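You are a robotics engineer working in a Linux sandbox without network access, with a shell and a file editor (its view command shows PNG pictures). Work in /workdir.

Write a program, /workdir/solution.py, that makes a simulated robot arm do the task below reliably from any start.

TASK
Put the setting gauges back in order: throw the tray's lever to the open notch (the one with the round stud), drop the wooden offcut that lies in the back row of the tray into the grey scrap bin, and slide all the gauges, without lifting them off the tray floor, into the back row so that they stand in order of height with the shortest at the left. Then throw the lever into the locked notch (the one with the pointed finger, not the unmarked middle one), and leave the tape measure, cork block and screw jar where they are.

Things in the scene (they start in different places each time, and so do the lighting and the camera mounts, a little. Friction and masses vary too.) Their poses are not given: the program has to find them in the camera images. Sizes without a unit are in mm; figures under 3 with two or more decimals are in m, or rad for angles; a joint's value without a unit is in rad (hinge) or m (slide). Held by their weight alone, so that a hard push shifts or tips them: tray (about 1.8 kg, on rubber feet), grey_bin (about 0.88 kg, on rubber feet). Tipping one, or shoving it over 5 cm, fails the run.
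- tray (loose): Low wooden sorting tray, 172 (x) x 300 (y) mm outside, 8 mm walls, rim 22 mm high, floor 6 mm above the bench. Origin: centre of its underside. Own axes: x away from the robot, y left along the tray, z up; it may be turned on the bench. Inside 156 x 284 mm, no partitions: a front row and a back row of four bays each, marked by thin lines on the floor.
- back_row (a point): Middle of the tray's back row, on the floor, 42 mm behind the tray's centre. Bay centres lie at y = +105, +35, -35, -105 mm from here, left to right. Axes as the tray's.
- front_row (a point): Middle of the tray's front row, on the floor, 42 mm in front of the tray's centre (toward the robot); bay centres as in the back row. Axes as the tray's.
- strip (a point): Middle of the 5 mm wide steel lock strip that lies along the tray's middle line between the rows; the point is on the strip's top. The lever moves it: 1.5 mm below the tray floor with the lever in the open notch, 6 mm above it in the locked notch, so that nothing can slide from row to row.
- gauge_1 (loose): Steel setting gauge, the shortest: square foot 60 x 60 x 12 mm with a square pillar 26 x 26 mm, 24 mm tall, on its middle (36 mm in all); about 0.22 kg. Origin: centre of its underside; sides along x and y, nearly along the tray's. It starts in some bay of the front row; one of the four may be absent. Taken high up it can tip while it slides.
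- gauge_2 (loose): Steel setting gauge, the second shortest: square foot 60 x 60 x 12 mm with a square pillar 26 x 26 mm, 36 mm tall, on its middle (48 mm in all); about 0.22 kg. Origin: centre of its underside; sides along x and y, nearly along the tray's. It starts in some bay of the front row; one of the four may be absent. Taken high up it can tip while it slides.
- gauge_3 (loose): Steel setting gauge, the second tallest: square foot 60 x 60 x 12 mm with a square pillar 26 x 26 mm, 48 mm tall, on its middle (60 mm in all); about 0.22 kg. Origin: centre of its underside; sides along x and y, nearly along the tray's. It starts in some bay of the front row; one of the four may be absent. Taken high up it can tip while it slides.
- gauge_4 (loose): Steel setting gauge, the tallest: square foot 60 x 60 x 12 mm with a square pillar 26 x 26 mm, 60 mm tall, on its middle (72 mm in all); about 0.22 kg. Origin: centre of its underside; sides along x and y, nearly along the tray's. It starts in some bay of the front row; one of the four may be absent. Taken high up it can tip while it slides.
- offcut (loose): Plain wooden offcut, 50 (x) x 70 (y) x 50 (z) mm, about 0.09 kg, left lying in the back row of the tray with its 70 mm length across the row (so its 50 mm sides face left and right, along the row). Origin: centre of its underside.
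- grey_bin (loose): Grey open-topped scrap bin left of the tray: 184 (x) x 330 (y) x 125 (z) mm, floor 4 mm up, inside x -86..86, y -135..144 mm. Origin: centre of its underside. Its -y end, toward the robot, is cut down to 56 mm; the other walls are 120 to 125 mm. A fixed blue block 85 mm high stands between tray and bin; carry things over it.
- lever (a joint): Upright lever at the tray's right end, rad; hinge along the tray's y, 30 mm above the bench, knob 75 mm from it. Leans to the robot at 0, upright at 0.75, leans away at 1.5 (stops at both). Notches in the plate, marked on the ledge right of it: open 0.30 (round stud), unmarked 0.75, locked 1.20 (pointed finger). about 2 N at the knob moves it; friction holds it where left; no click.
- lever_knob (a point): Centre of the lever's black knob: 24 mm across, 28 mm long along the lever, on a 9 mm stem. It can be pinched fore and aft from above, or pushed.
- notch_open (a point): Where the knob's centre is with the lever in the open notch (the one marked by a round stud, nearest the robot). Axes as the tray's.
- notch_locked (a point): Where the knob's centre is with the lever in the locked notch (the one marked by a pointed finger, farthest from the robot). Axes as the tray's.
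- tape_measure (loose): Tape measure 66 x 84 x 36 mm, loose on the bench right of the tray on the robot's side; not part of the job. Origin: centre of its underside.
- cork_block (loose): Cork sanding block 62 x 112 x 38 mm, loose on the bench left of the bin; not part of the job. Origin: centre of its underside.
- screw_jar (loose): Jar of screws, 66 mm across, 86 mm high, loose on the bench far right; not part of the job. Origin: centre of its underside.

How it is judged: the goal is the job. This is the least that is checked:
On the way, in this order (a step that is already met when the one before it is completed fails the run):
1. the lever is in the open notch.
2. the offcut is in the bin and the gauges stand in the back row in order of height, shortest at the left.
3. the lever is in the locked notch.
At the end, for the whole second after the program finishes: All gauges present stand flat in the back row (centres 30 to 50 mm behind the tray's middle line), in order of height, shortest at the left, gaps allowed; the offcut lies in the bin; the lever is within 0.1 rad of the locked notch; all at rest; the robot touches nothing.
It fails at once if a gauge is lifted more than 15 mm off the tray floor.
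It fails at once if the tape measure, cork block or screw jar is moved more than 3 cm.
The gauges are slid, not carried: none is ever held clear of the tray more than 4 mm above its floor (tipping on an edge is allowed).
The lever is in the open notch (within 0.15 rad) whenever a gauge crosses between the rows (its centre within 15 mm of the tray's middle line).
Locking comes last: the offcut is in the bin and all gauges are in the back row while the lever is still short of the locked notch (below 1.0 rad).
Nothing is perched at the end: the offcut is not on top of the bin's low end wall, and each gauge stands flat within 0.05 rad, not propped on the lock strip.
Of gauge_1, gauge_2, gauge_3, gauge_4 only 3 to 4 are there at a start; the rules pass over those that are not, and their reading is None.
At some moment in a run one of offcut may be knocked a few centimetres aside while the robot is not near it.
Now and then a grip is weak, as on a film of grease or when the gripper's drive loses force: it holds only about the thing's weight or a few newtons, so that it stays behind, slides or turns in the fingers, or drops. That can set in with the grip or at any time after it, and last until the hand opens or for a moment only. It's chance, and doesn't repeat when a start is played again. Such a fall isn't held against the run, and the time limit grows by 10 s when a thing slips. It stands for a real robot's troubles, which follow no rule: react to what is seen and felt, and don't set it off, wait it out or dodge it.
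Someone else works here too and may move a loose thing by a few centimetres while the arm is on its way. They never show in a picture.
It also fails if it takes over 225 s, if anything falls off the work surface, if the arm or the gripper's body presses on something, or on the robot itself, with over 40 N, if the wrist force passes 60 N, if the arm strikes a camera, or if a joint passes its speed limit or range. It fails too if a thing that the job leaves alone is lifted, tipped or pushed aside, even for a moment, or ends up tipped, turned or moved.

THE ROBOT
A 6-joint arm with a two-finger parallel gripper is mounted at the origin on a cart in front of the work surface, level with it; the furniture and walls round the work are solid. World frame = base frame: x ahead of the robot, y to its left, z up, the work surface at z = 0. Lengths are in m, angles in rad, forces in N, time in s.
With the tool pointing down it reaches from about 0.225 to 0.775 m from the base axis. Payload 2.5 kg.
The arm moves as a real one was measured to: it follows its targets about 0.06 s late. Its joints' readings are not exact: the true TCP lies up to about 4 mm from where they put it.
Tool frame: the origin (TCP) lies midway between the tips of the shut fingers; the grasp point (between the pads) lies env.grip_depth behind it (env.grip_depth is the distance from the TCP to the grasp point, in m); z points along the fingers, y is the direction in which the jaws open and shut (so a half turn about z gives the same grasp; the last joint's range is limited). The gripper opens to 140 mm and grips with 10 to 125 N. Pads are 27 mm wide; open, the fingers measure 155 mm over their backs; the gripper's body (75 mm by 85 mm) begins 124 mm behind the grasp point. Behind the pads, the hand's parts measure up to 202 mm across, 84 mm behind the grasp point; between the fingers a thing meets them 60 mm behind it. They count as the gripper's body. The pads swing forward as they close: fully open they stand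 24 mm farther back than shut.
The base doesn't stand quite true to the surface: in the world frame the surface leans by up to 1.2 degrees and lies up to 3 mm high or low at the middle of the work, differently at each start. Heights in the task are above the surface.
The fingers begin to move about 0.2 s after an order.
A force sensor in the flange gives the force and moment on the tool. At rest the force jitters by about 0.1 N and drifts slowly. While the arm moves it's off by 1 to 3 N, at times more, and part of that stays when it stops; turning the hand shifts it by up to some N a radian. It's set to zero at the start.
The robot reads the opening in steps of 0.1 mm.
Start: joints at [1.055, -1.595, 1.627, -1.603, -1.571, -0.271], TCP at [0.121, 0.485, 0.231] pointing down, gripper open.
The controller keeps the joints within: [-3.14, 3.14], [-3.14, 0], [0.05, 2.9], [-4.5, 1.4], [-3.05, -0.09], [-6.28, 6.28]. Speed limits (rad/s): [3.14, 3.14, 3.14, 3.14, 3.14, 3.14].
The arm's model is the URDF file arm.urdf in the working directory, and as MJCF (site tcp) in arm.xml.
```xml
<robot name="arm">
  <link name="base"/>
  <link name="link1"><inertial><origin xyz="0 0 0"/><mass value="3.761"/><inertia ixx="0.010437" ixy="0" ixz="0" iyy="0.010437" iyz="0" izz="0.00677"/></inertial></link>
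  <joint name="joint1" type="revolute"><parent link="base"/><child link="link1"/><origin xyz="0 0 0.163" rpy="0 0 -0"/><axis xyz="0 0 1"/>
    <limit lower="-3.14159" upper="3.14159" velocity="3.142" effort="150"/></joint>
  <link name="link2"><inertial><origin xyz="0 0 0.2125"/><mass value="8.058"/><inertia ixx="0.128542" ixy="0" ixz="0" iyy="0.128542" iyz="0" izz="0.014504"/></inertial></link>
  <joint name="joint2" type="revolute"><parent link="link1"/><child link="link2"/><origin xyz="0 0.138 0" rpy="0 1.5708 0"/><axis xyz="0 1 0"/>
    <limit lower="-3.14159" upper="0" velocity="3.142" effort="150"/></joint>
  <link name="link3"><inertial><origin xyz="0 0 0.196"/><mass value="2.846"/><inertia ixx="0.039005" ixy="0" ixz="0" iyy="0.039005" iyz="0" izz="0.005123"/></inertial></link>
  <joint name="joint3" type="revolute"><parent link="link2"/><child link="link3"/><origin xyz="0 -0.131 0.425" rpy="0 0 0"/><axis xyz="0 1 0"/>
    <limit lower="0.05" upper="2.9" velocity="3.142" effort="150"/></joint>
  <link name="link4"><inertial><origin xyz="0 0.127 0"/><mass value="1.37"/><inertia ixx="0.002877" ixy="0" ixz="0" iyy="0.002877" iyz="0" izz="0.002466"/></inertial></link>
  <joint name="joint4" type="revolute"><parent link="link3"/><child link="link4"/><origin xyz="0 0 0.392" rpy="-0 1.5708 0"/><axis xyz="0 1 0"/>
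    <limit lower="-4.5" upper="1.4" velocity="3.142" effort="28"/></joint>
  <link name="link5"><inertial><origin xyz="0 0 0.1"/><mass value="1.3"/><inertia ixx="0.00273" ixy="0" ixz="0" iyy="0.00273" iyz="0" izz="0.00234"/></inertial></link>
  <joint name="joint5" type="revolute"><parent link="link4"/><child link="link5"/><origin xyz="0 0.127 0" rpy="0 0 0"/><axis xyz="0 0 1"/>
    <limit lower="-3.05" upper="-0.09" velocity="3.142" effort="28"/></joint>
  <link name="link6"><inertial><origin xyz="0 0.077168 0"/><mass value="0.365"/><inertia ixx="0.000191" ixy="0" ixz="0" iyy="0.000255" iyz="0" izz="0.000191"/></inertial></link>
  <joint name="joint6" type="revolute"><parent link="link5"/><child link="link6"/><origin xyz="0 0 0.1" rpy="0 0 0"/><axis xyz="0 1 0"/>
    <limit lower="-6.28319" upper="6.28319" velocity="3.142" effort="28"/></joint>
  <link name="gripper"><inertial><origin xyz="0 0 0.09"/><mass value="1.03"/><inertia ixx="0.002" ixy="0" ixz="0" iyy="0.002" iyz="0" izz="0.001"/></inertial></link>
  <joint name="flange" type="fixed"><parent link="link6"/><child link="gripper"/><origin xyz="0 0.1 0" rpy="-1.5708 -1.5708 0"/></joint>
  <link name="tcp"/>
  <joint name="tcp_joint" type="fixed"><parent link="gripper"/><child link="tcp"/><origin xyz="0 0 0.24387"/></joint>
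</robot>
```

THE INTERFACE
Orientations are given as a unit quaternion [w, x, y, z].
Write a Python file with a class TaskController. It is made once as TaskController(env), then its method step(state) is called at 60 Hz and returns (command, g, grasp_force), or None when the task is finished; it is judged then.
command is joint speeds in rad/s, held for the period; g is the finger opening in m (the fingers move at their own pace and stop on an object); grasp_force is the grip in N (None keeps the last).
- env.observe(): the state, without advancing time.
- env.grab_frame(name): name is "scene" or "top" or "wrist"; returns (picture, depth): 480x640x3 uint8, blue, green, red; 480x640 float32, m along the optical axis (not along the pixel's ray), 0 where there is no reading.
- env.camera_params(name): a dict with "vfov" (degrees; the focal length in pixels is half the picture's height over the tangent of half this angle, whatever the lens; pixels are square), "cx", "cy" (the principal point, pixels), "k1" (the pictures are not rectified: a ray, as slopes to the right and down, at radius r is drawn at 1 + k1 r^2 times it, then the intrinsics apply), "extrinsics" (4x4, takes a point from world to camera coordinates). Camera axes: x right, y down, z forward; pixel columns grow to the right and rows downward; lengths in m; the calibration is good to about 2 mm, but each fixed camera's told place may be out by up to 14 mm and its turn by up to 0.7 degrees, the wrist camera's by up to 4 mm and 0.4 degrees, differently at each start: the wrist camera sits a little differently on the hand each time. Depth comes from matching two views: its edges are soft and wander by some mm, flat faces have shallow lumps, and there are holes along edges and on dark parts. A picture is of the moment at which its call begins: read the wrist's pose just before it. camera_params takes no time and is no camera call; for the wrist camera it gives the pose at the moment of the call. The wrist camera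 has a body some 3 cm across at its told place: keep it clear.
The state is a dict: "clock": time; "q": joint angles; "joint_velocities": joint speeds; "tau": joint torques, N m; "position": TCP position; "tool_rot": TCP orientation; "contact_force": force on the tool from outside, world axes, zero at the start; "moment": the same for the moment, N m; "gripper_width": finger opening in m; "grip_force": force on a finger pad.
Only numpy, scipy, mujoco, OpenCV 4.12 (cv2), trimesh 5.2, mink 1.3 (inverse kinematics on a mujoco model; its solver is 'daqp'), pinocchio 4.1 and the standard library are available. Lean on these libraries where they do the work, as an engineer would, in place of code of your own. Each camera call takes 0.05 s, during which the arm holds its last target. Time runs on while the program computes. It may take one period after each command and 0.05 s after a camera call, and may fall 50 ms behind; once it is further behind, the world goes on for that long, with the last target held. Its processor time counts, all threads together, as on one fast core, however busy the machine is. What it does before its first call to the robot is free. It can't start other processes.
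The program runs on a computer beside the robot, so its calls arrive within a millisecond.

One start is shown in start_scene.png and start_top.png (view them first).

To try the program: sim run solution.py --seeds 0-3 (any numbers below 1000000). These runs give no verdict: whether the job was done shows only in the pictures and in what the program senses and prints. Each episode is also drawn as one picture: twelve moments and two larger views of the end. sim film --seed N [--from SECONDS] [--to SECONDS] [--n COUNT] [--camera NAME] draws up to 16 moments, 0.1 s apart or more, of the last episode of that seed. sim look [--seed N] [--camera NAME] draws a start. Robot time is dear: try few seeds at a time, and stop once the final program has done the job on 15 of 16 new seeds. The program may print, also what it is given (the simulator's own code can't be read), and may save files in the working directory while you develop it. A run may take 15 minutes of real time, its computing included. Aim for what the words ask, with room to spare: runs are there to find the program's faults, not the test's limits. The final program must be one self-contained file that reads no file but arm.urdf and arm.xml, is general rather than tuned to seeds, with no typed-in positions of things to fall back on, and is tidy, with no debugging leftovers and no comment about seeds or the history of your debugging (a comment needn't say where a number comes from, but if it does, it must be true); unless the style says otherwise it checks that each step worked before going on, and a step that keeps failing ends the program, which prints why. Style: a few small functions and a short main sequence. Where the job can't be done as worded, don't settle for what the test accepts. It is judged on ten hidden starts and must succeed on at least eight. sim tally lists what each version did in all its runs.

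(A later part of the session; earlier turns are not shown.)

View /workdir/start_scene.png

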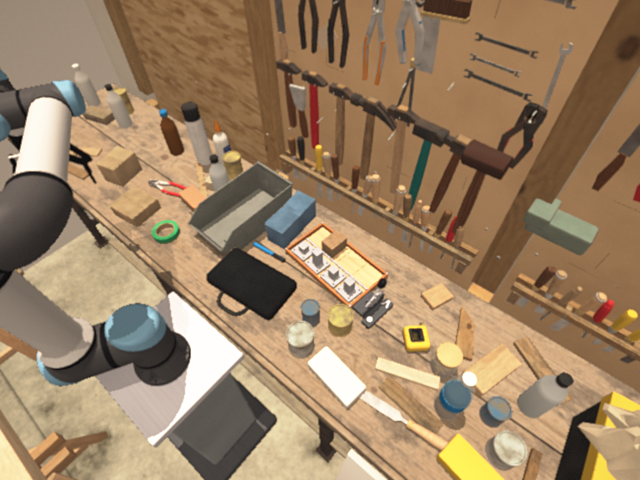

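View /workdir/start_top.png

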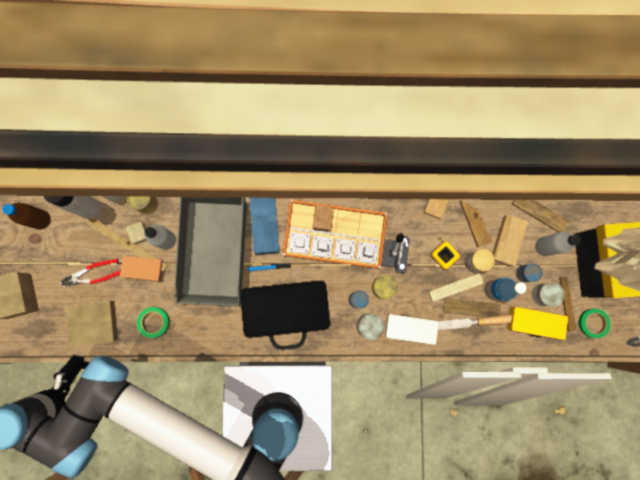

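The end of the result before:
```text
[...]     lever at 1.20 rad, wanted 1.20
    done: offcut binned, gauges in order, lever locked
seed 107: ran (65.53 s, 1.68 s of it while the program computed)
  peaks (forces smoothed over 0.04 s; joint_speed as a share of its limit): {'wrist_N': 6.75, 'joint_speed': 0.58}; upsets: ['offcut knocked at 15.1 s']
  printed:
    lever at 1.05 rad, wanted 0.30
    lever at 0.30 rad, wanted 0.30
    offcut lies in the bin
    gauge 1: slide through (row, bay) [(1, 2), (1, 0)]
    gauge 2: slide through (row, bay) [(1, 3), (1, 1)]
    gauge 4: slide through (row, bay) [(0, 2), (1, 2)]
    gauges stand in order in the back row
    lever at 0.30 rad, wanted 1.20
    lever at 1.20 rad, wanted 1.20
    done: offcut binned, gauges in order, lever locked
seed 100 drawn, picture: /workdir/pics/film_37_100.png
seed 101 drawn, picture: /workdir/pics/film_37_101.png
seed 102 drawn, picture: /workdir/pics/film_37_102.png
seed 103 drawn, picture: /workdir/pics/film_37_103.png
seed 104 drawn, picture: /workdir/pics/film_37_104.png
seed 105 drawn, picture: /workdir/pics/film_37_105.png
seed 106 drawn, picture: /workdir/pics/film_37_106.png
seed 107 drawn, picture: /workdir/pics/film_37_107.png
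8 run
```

```bash
cd /workdir; cat > dev/ends.py <<'E'
import cv2,numpy as np,sys
ims=[]
for f in sys.argv[1:]:
    a=cv2.imread(f);b=np.hstack([a[690:950,0:520],a[830:1090,740:1020]]);cv2.putText(b,f[-7:-4],(5,20),0,.7,(0,255,255),2);ims.append(b)
cv2.imwrite('dev/a.png',np.vstack([np.hstack(ims[i:i+2]) for i in range(0,len(ims),2)]))
E
python dev/ends.py pics/film_37_10*.png; sim film --seed 106 --from 39.5 --to 47 --n 16 --camera wrist
```

View /workdir/dev/a.png

```text
picture: /workdir/pics/part_0_106.png
```

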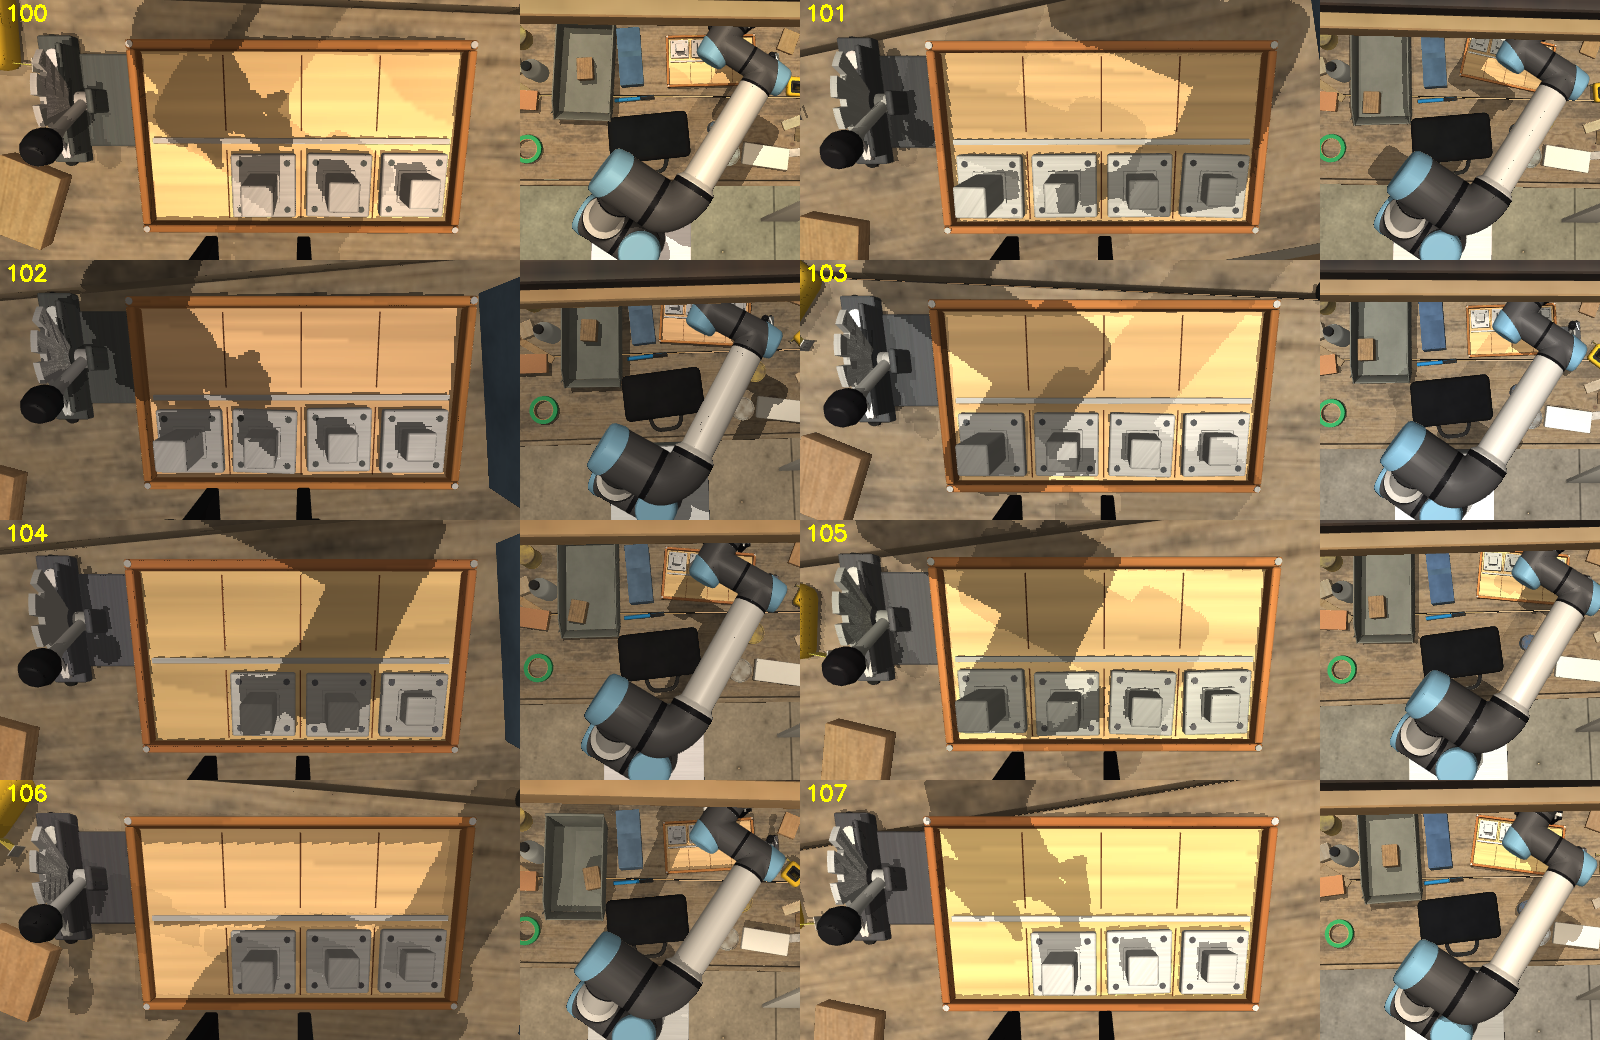

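View /workdir/pics/part_0_106.png

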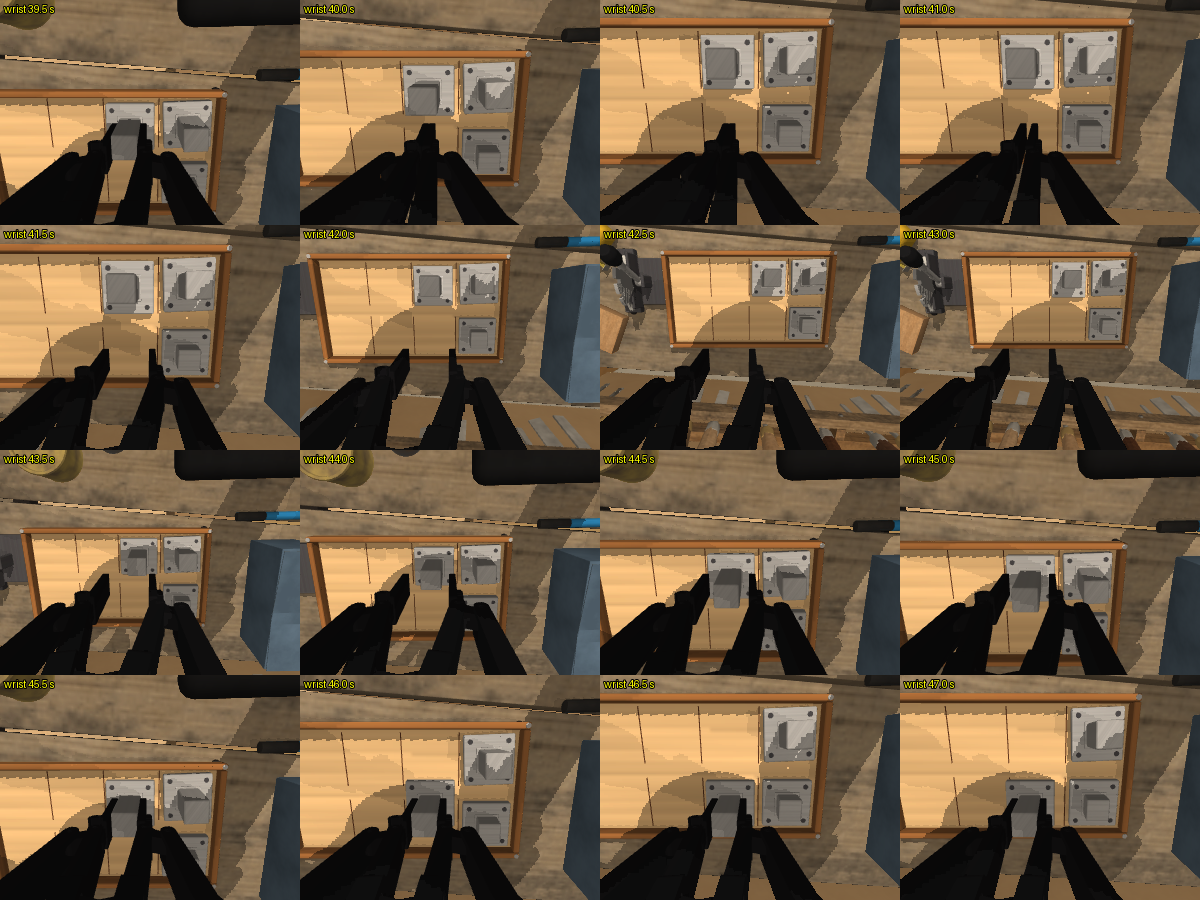

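```bash
cd /workdir; sim run solution.py --seeds 108-115 | grep -v "slide through"; python dev/ends.py $(ls pics/film_*_10[89].png pics/film_*_11[0-5].png); sim tally | tail -12
```

View /workdir/dev/a.png

```bash
cd /workdir; sed -n 1,48p solution.py; sed -n '/^class TaskController/,$p' solution.py; wc -l solution.py
```

```text
seed 108: ran (70.83 s, 1.66 s of it while the program computed)
  peaks (forces smoothed over 0.04 s; joint_speed as a share of its limit): {'wrist_N': 6.42, 'joint_speed': 0.58}; upsets: ['grey_bin was moved 27 mm at 23.0 s', 'offcut knocked at 28.4 s']
  printed:
    lever at 1.00 rad, wanted 0.30
    lever at 0.30 rad, wanted 0.30
    offcut lies in the bin
    gauges stand in order in the back row
    lever at 0.31 rad, wanted 1.20
    lever at 1.20 rad, wanted 1.20
    done: offcut binned, gauges in order, lever locked
seed 109: ran (63.48 s, 1.58 s of it while the program computed)
  peaks (forces smoothed over 0.04 s; joint_speed as a share of its limit): {'wrist_N': 6.46, 'joint_speed': 0.58}
  printed:
    lever at 0.82 rad, wanted 0.30
    lever at 0.31 rad, wanted 0.30
    offcut lies in the bin
    gauges stand in order in the back row
    lever at 0.32 rad, wanted 1.20
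    lever at 1.19 rad, wanted 1.20
    done: offcut binned, gauges in order, lever locked
seed 110: ran (82.64 s, 1.74 s of it while the program computed)
  peaks (forces smoothed over 0.04 s; joint_speed as a share of its limit): {'wrist_N': 6.82, 'joint_speed': 0.58}; upsets: ['offcut knocked at 36.2 s']
  printed:
    lever at 0.81 rad, wanted 0.30
    lever at 0.32 rad, wanted 0.30
    the offcut is not in the hand
    offcut lies in the bin
    gauges stand in order in the back row
    lever at 0.32 rad, wanted 1.20
    lever at 1.20 rad, wanted 1.20
    done: offcut binned, gauges in order, lever locked
seed 111: ran (71.88 s, 1.59 s of it while the program computed)
  peaks (forces smoothed over 0.04 s; joint_speed as a share of its limit): {'wrist_N': 7.24, 'joint_speed': 0.58}; upsets: ['offcut knocked at 26.1 s']
  printed:
    lever at 1.09 rad, wanted 0.30
    lever at 0.31 rad, wanted 0.30
    offcut lies in the bin
    gauges stand in order in the back row
    lever at 0.31 rad, wanted 1.20
    lever at 1.21 rad, wanted 1.20
    done: offcut binned, gauges in order, lever locked
seed 112: ran (72.72 s, 1.77 s of it while the program computed)
  peaks (forces smoothed over 0.04 s; joint_speed as a share of its limit): {'wrist_N': 6.87, 'joint_speed': 0.58}; upsets: ['offcut knocked at 27.1 s']
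  printed:
    lever at 0.91 rad, wanted 0.30
    lever at 0.32 rad, wanted 0.30
    offcut lies in the bin
    gauges stand in order in the back row
    lever at 0.32 rad, wanted 1.20
    lever at 1.21 rad, wanted 1.20
    done: offcut binned, gauges in order, lever locked
seed 113: ran (57.77 s, 1.47 s of it while the program computed)
  peaks (forces smoothed over 0.04 s; joint_speed as a share of its limit): {'wrist_N': 5.44, 'joint_speed': 0.58}
  printed:
    lever at 0.71 rad, wanted 0.30
    lever at 0.31 rad, wanted 0.30
    offcut lies in the bin
    gauges stand in order in the back row
    lever at 0.31 rad, wanted 1.20
    lever at 1.20 rad, wanted 1.20
    done: offcut binned, gauges in order, lever locked
seed 114: ran (62.6 s, 1.48 s of it while the program computed)
  peaks (forces smoothed over 0.04 s; joint_speed as a share of its limit): {'wrist_N': 7.01, 'joint_speed': 0.58}; upsets: ['offcut knocked at 41.3 s']
  printed:
    lever at 0.88 rad, wanted 0.30
    lever at 0.31 rad, wanted 0.30
    offcut lies in the bin
    gauges stand in order in the back row
    lever at 0.31 rad, wanted 1.20
    lever at 1.20 rad, wanted 1.20
    done: offcut binned, gauges in order, lever locked
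seed 115: ran (66.92 s, 1.62 s of it while the program computed)
  peaks (forces smoothed over 0.04 s; joint_speed as a share of its limit): {'wrist_N': 6.48, 'joint_speed': 0.58}; upsets: ['offcut knocked at 13.7 s']
  printed:
    lever at 0.89 rad, wanted 0.30
    lever at 0.30 rad, wanted 0.30
    offcut lies in the bin
    gauges stand in order in the back row
    lever at 0.31 rad, wanted 1.20
    lever at 1.20 rad, wanted 1.20
    done: offcut binned, gauges in order, lever locked
seed 108 drawn, picture: /workdir/pics/film_45_108.png
seed 109 drawn, picture: /workdir/pics/film_45_109.png
seed 110 drawn, picture: /workdir/pics/film_45_110.png
seed 111 drawn, picture: /workdir/pics/film_45_111.png
seed 112 drawn, picture: /workdir/pics/film_45_112.png
seed 113 drawn, picture: /workdir/pics/film_45_113.png
seed 114 drawn, picture: /workdir/pics/film_45_114.png
seed 115 drawn, picture: /workdir/pics/film_45_115.png
8 run
version 1, dev/probe0.py: 4 runs, on seeds 0-3; peak wrist force 0 N, highest fall 0 mm, largest shift of a thing to be left alone 0 mm
version 2, dev/probe1.py: 4 runs, on seeds 0-3; peak wrist force 1 N, highest fall 0 mm, largest shift of a thing to be left alone 0 mm
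version 3, dev/dbg.py: 1 runs, on seeds 2; peak wrist force 20 N, highest fall 15 mm, largest shift of a thing to be left alone 0 mm
version 4, dev/dbg.py: 2 runs, on seeds 0-1; peak wrist force 20 N, highest fall 0 mm, largest shift of a thing to be left alone 0 mm
version 5, dev/dbg.py: 6 runs, on seeds 3-8; peak wrist force 7 N, highest fall 25 mm, largest shift of a thing to be left alone 0 mm
version 6, dev/dbg.py: 6 runs, on seeds 3-8; peak wrist force 16 N, highest fall 117 mm, largest shift of a thing to be left alone 0 mm
version 7, dev/dbg.py: 6 runs, on seeds 2-7; peak wrist force 8 N, highest fall 132 mm, largest shift of a thing to be left alone 0 mm
version 8, solution.py as it stands: 16 runs, on seeds 100-115; peak wrist force 7 N, highest fall 32 mm, largest shift of a thing to be left alone 0 mm
```

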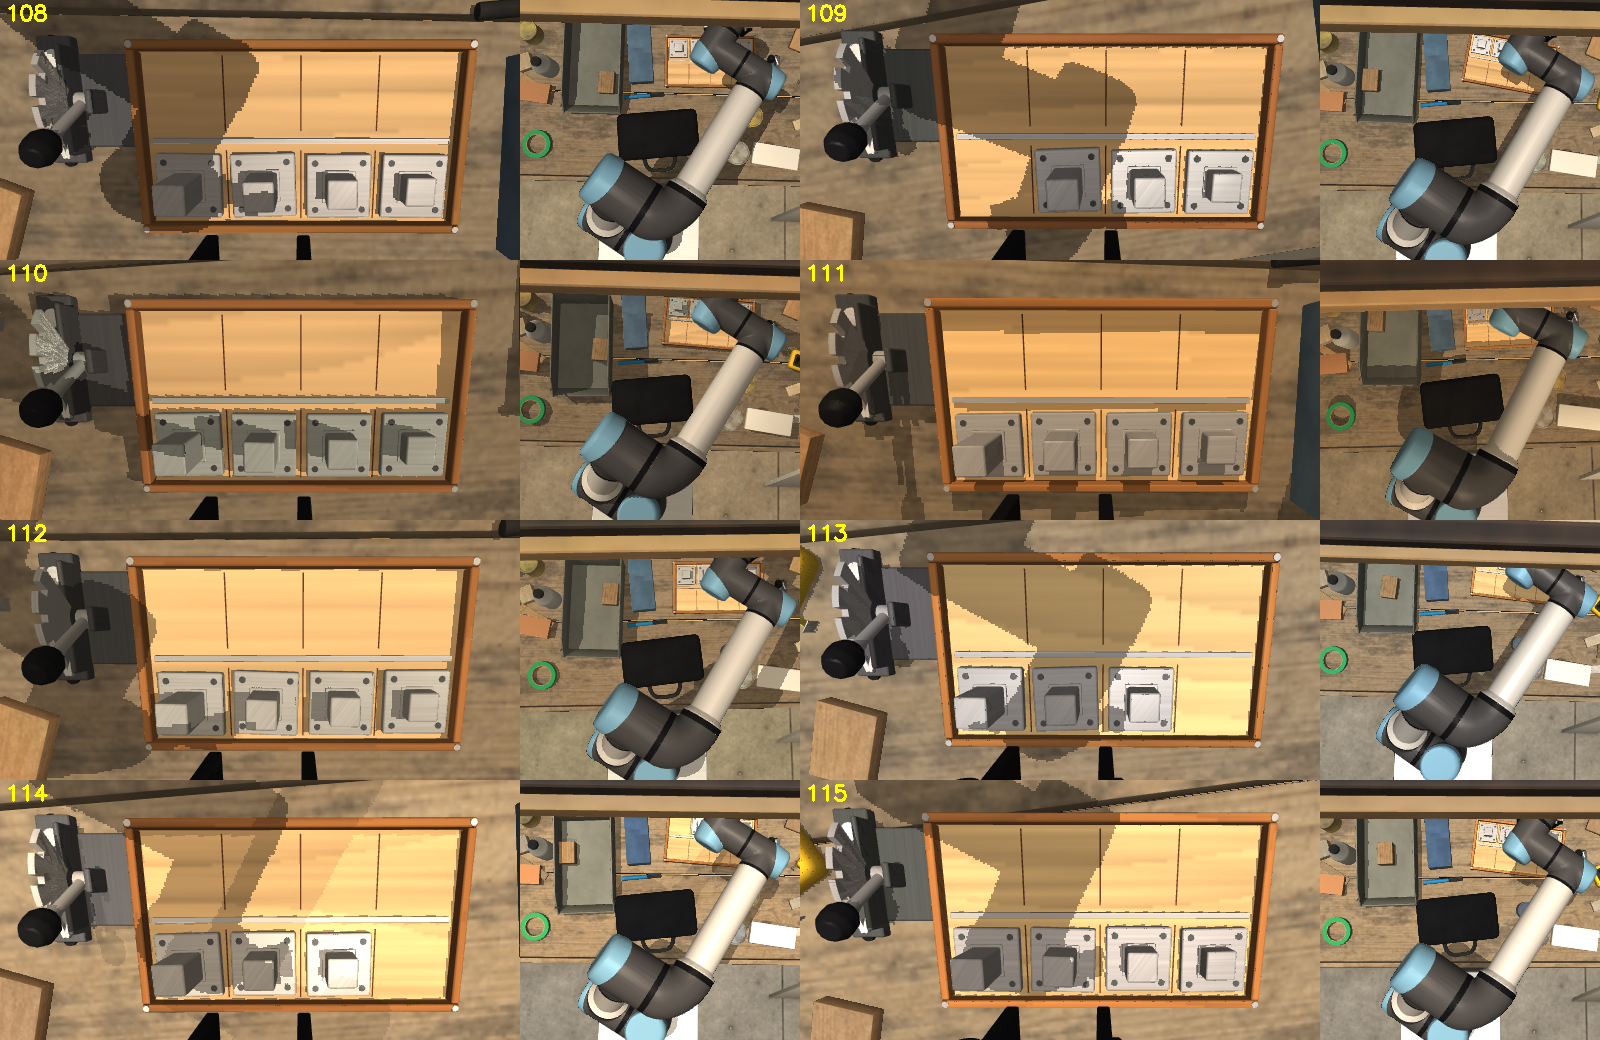

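```text
"""Open the tray's lever, bin the offcut, slide the gauges into order, lock the lever.

Poses are 4x4 matrices in the world frame. Everything that takes robot time is a generator
that yields one set of joint speeds per control period.
"""
import heapq
from collections import namedtuple

import cv2
import mink
import mujoco
import numpy as np
from scipy.optimize import least_squares, linear_sum_assignment
from scipy.spatial.transform import Rotation

cv2.setNumThreads(1)
DT = 1 / 60
TRIES = 5

# Tray, in its own frame.
FLOOR_Z, RIM_Z = 0.006, 0.022
RIM = (0.082, 0.146)                    # half-sizes of the rim's centre line
ROW_X = (-0.041, 0.041)                 # gauge centres, clear of both lock strip and wall
BAY_Y = (0.105, 0.035, -0.035, -0.105)
BAYS = [(row, bay) for row in range(2) for bay in range(4)]
HINGE = np.array([-0.035, -0.185, 0.030])   # x and y measured with the wrist camera
LEVER_ARM, UPRIGHT, OPEN, LOCKED = 0.075, 0.75, 0.30, 1.20
KNOB_RADIUS, KNOB_PLAY = 0.013, 0.0015

GAUGE_HEIGHTS = np.array([0.036, 0.048, 0.060, 0.072])
FOOT_HEIGHT, PILLAR = 0.012, 0.026
OFFCUT_SIDES = np.array([0.050, 0.070])
BIN_INSIDE = (0.086, 0.140)             # half-sizes

# Hand. It works with its camera on the robot's side, clear of the wall behind the bench.
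WORK_YAW = np.pi
NARROW = 0.046                          # opening that fits between neighbouring pillars
TRAVEL_Z, CARRY_Z = 0.16, 0.19          # fingertip heights above the bench
FAST, SLOW = 0.35, 0.07                 # mean speeds, m/s
BUMP, PRESS = 12.0, 3.0                 # N: an unplanned contact; downward load while sliding

View = namedtuple("View", "points valid colour")
Face = namedtuple("Face", "centre axes size warmth")


class Failure(Exception):
    """A step could not be done; the message says why."""

class TaskController:
    def __init__(self, env):
        self.robot = Robot(env)
        self.tray = self.bin = None
        self.ranks = set()
        self.script = self.job()

    def step(self, state):
        self.robot.state = state
        try:
            return next(self.script), self.robot.opening, self.robot.force
        except StopIteration:
            print("done: offcut binned, gauges in order, lever locked")
        except Failure as reason:
            print(f"stopped: {reason}")
        return None

    def job(self):
        yield from self.survey()
        yield from self.calibrate()
        yield from self.throw_lever(OPEN)
        yield from self.bin_offcut()
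        yield from self.sort_gauges()
        yield from self.throw_lever(LOCKED)
        if next_slide((yield from self.look_at_gauges())):
            raise Failure("the gauges were out of place after locking")

    def at(self, position, yaw=WORK_YAW):
        return hand_pose(self.tray, position, yaw)

    def survey(self):
        """Rough places of tray and bin from the fixed cameras."""
        top = yield from self.robot.look("top")
        scene = yield from self.robot.look("scene")
        score, self.tray = max(spot_tray(top), spot_tray(scene), key=lambda result: result[0])
        if score < 0.06:
            raise Failure("neither fixed camera sees the tray")
        self.bin = find_bin(top)

    def look_at_tray(self, x=0.055, y=-0.025, yaw=WORK_YAW):
        """Look down from over the tray and update its pose; look again if it was not where expected."""
        self.robot.opening = NARROW
        for _ in range(TRIES):
            yield from self.robot.move(self.at((x, y, TRAVEL_Z), yaw))
            view = yield from self.robot.look()
            expected, self.tray = self.tray, find_tray(view)
            if np.linalg.norm(difference(expected, self.tray)[0]) < 0.012:
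                return view
        raise Failure("the tray is in a different place at every look")

    def calibrate(self):
        """Find how the wrist camera sits on the hand, from two looks half a turn apart."""
        for _ in range(TRIES):
            hands, trays = [], []
            for x, y, yaw in ((-0.055, 0.025, 0), (0.055, -0.025, WORK_YAW)):
                yield from self.robot.move(self.at((-0.03, 0, CARRY_Z), WORK_YAW / 2))
                yield from self.look_at_tray(x, y, yaw)
                hands.append(self.robot.hand)
                trays.append(self.tray)
            if np.linalg.norm(difference(*trays)[0]) < 0.014:
                self.robot.correction = camera_correction(hands, trays)
                return
        raise Failure("the two looks at the tray keep disagreeing")

    def throw_lever(self, notch):
        for tries_left in range(TRIES, -1, -1):
            view = yield from self.look_at_tray(y=HINGE[1])
            angle = find_lever(view, self.tray)
            print(f"lever at {angle:.2f} rad, wanted {notch:.2f}")
            if abs(angle - notch) < 0.045:
                return
            if tries_left:
                yield from self.swing_knob(angle, notch)
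        raise Failure("the lever does not stay in its notch")

    def swing_knob(self, start, end):
        """Take the knob along its arc between the pads, fore and aft, with play for it to turn."""
        def astride(angle, above=0.0):
            return self.at(knob_centre(angle) + (0, 0.003, above - 0.005), WORK_YAW / 2)

        robot = self.robot
        end += np.sign(end - start) * KNOB_PLAY / LEVER_ARM
        yield from robot.move(astride(start, 0.04))
        if (yield from robot.reach(astride(start))):
            yield from robot.jaws(2 * (KNOB_RADIUS + KNOB_PLAY))
            arc = start + (end - start) * ease(0.6 + 1.5 * abs(end - start))
            yield from robot.follow(map(astride, arc), BUMP)
            yield from robot.wait(0.15)
        yield from robot.let_go()
        yield from robot.rise(TRAVEL_Z)

    def bin_offcut(self):
        """Pick and drop until the offcut is seen in the bin, wherever it falls on the way."""
        view = yield from self.look_at_tray()
        offcut = find_offcut(view, self.tray, self.bin)
        for tries_left in range(TRIES, -1, -1):
            if offcut is None:
                view, offcut = yield from self.search_offcut()
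            if lies_in(self.bin, to_world(self.tray, offcut.centre)):
                print("offcut lies in the bin")
                return
            if tries_left and (yield from self.pick_offcut(offcut, view)):
                yield from self.drop_in_bin()
            offcut = None
        raise Failure("the offcut keeps getting away")

    def over_bin(self, height):
        """The hand over the middle of the bin, camera toward the bin's low end."""
        return hand_pose(self.bin, (0, 0, height), WORK_YAW + np.pi / 2)

    def look_at_bin(self):
        yield from self.robot.move(self.over_bin(CARRY_Z), FAST / 2)
        view = yield from self.robot.look()
        self.bin = find_bin(view)
        return view

    def look_at_place(self, place, height):
        """Look down on a world point, going no nearer the wall than for a look at the tray."""
        x = min(place[0], self.tray[0, 3]) + 0.06
        yield from self.robot.move(hand_pose(np.eye(4), (x, place[1] - 0.025, height)))
        return (yield from self.robot.look())

    def search_offcut(self):
        """Look into the bin, then along the way back to the tray; returns a clear view and the offcut."""
        self.robot.opening = NARROW
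        view = yield from self.look_at_bin()
        offcut = find_offcut(view, self.tray, self.bin)
        if offcut is not None and lies_in(self.bin, to_world(self.tray, offcut.centre)):
            return view, offcut
        for height in (CARRY_Z, CARRY_Z + 0.1):
            for place in np.linspace(self.bin[:3, 3], self.tray[:3, 3], 4):
                offcut = find_offcut((yield from self.look_at_place(place, height)), self.tray, self.bin)
                if offcut is not None:
                    view = yield from self.look_at_place(to_world(self.tray, offcut.centre), height + 0.03)
                    return view, find_offcut(view, self.tray, self.bin) or offcut
        raise Failure("the offcut is nowhere between tray and bin")

    def pick_offcut(self, offcut, view):
        """Grip the offcut and lift it; returns whether it came along."""
        robot = self.robot
        position, yaw, opening = offcut_grasp(offcut, view, self.tray)
        robot.opening = opening
        yield from robot.move(self.at((*position[:2], CARRY_Z), yaw))
        arrived = yield from robot.reach(self.at(position, yaw))
        if arrived:
            yield from robot.jaws(0, 40.0)
        yield from robot.rise(CARRY_Z)
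        return arrived and self.holds_offcut()

    def holds_offcut(self):
        held = self.robot.state["gripper_width"] > OFFCUT_SIDES[0] - 0.008
        if not held:
            print("the offcut is not in the hand")
        return held

    def drop_in_bin(self):
        """Carry the offcut past the gauges, find the bin afresh and let go just above its floor."""
        robot = self.robot
        x, y, _ = to_local(self.tray, robot.hand[:3, 3])
        if y < BAY_Y[0]:
            yield from robot.move(self.at((x, BAY_Y[0], CARRY_Z)), FAST / 2)
        yield from self.look_at_bin()
        if self.holds_offcut():
            yield from robot.move(self.over_bin(CARRY_Z))
            yield from robot.reach(self.over_bin(0.07), 1.5 * SLOW)
            yield from robot.let_go(robot.state["gripper_width"] + 0.02)
            yield from robot.rise(CARRY_Z)

    def look_at_gauges(self):
        """The gauges' places; every gauge seen so far must be among them."""
        for x in (0.055, 0.065, 0.03):
            view = yield from self.look_at_tray(x)
            gauges = find_gauges(view, self.tray)
            self.ranks |= set(gauges)
            if len(gauges) >= 3 and set(gauges) == self.ranks:
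                return gauges
        raise Failure("not all gauges can be seen standing in the tray")

    def sort_gauges(self):
        """Look, plan and make one slide at a time, so that any slip is put right by the next plan."""
        setbacks = 0
        for _ in range(20):
            gauges = yield from self.look_at_gauges()
            slide = next_slide(gauges)
            if slide is None:
                print("gauges stand in order in the back row")
                return
            rank, corners = slide
            print(f"gauge {rank + 1}: slide through (row, bay) {corners}")
            setbacks += not (yield from self.slide_gauge(rank, gauges[rank], corners))
            if setbacks > TRIES:
                break
        raise Failure("the gauges do not go where they are slid")

    def slide_gauge(self, rank, place, corners):
        """Grip a pillar low down and slide it from corner to corner; returns whether it followed."""
        robot = self.robot
        grip_z = FLOOR_Z + FOOT_HEIGHT + 0.009
        yield from robot.move(self.at((*place, FLOOR_Z + GAUGE_HEIGHTS[-1] + 0.025)))
        going = yield from robot.reach(self.at((*place, grip_z)))
        if going:
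            yield from robot.wait(0.2)
            unloaded = robot.state["contact_force"][2]
            going = abs((yield from robot.jaws(0)) - PILLAR) < 0.004
        for corner in map(bay_centre, corners):
            if going:
                path = robot.line(self.at((*corner, grip_z)), SLOW)
                going = yield from robot.follow(self.pressed_down(path, grip_z, unloaded), BUMP)
            if going:
                going = pillar_lag((yield from robot.look()), self.tray, rank, corner) < 0.006
        if not going:
            print(f"gauge {rank + 1} did not follow: letting go to look again")
        yield from robot.let_go()
        yield from robot.rise(FLOOR_Z + GAUGE_HEIGHTS[-1] + 0.035)
        return going

    def pressed_down(self, path, grip_z, unloaded):
        """The path with its height trimmed so that the gauge keeps bearing lightly on the floor."""
        height = to_local(self.tray, self.robot.hand[:3, 3])[2]
        for target in path:
            load = self.robot.state["contact_force"][2] - unloaded
            height = np.clip(height + 0.0005 * (load - PRESS) * DT, grip_z - 0.003, grip_z + 0.001)
            yield self.at((*to_local(self.tray, target[:3, 3])[:2], height))
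673 solution.py
```

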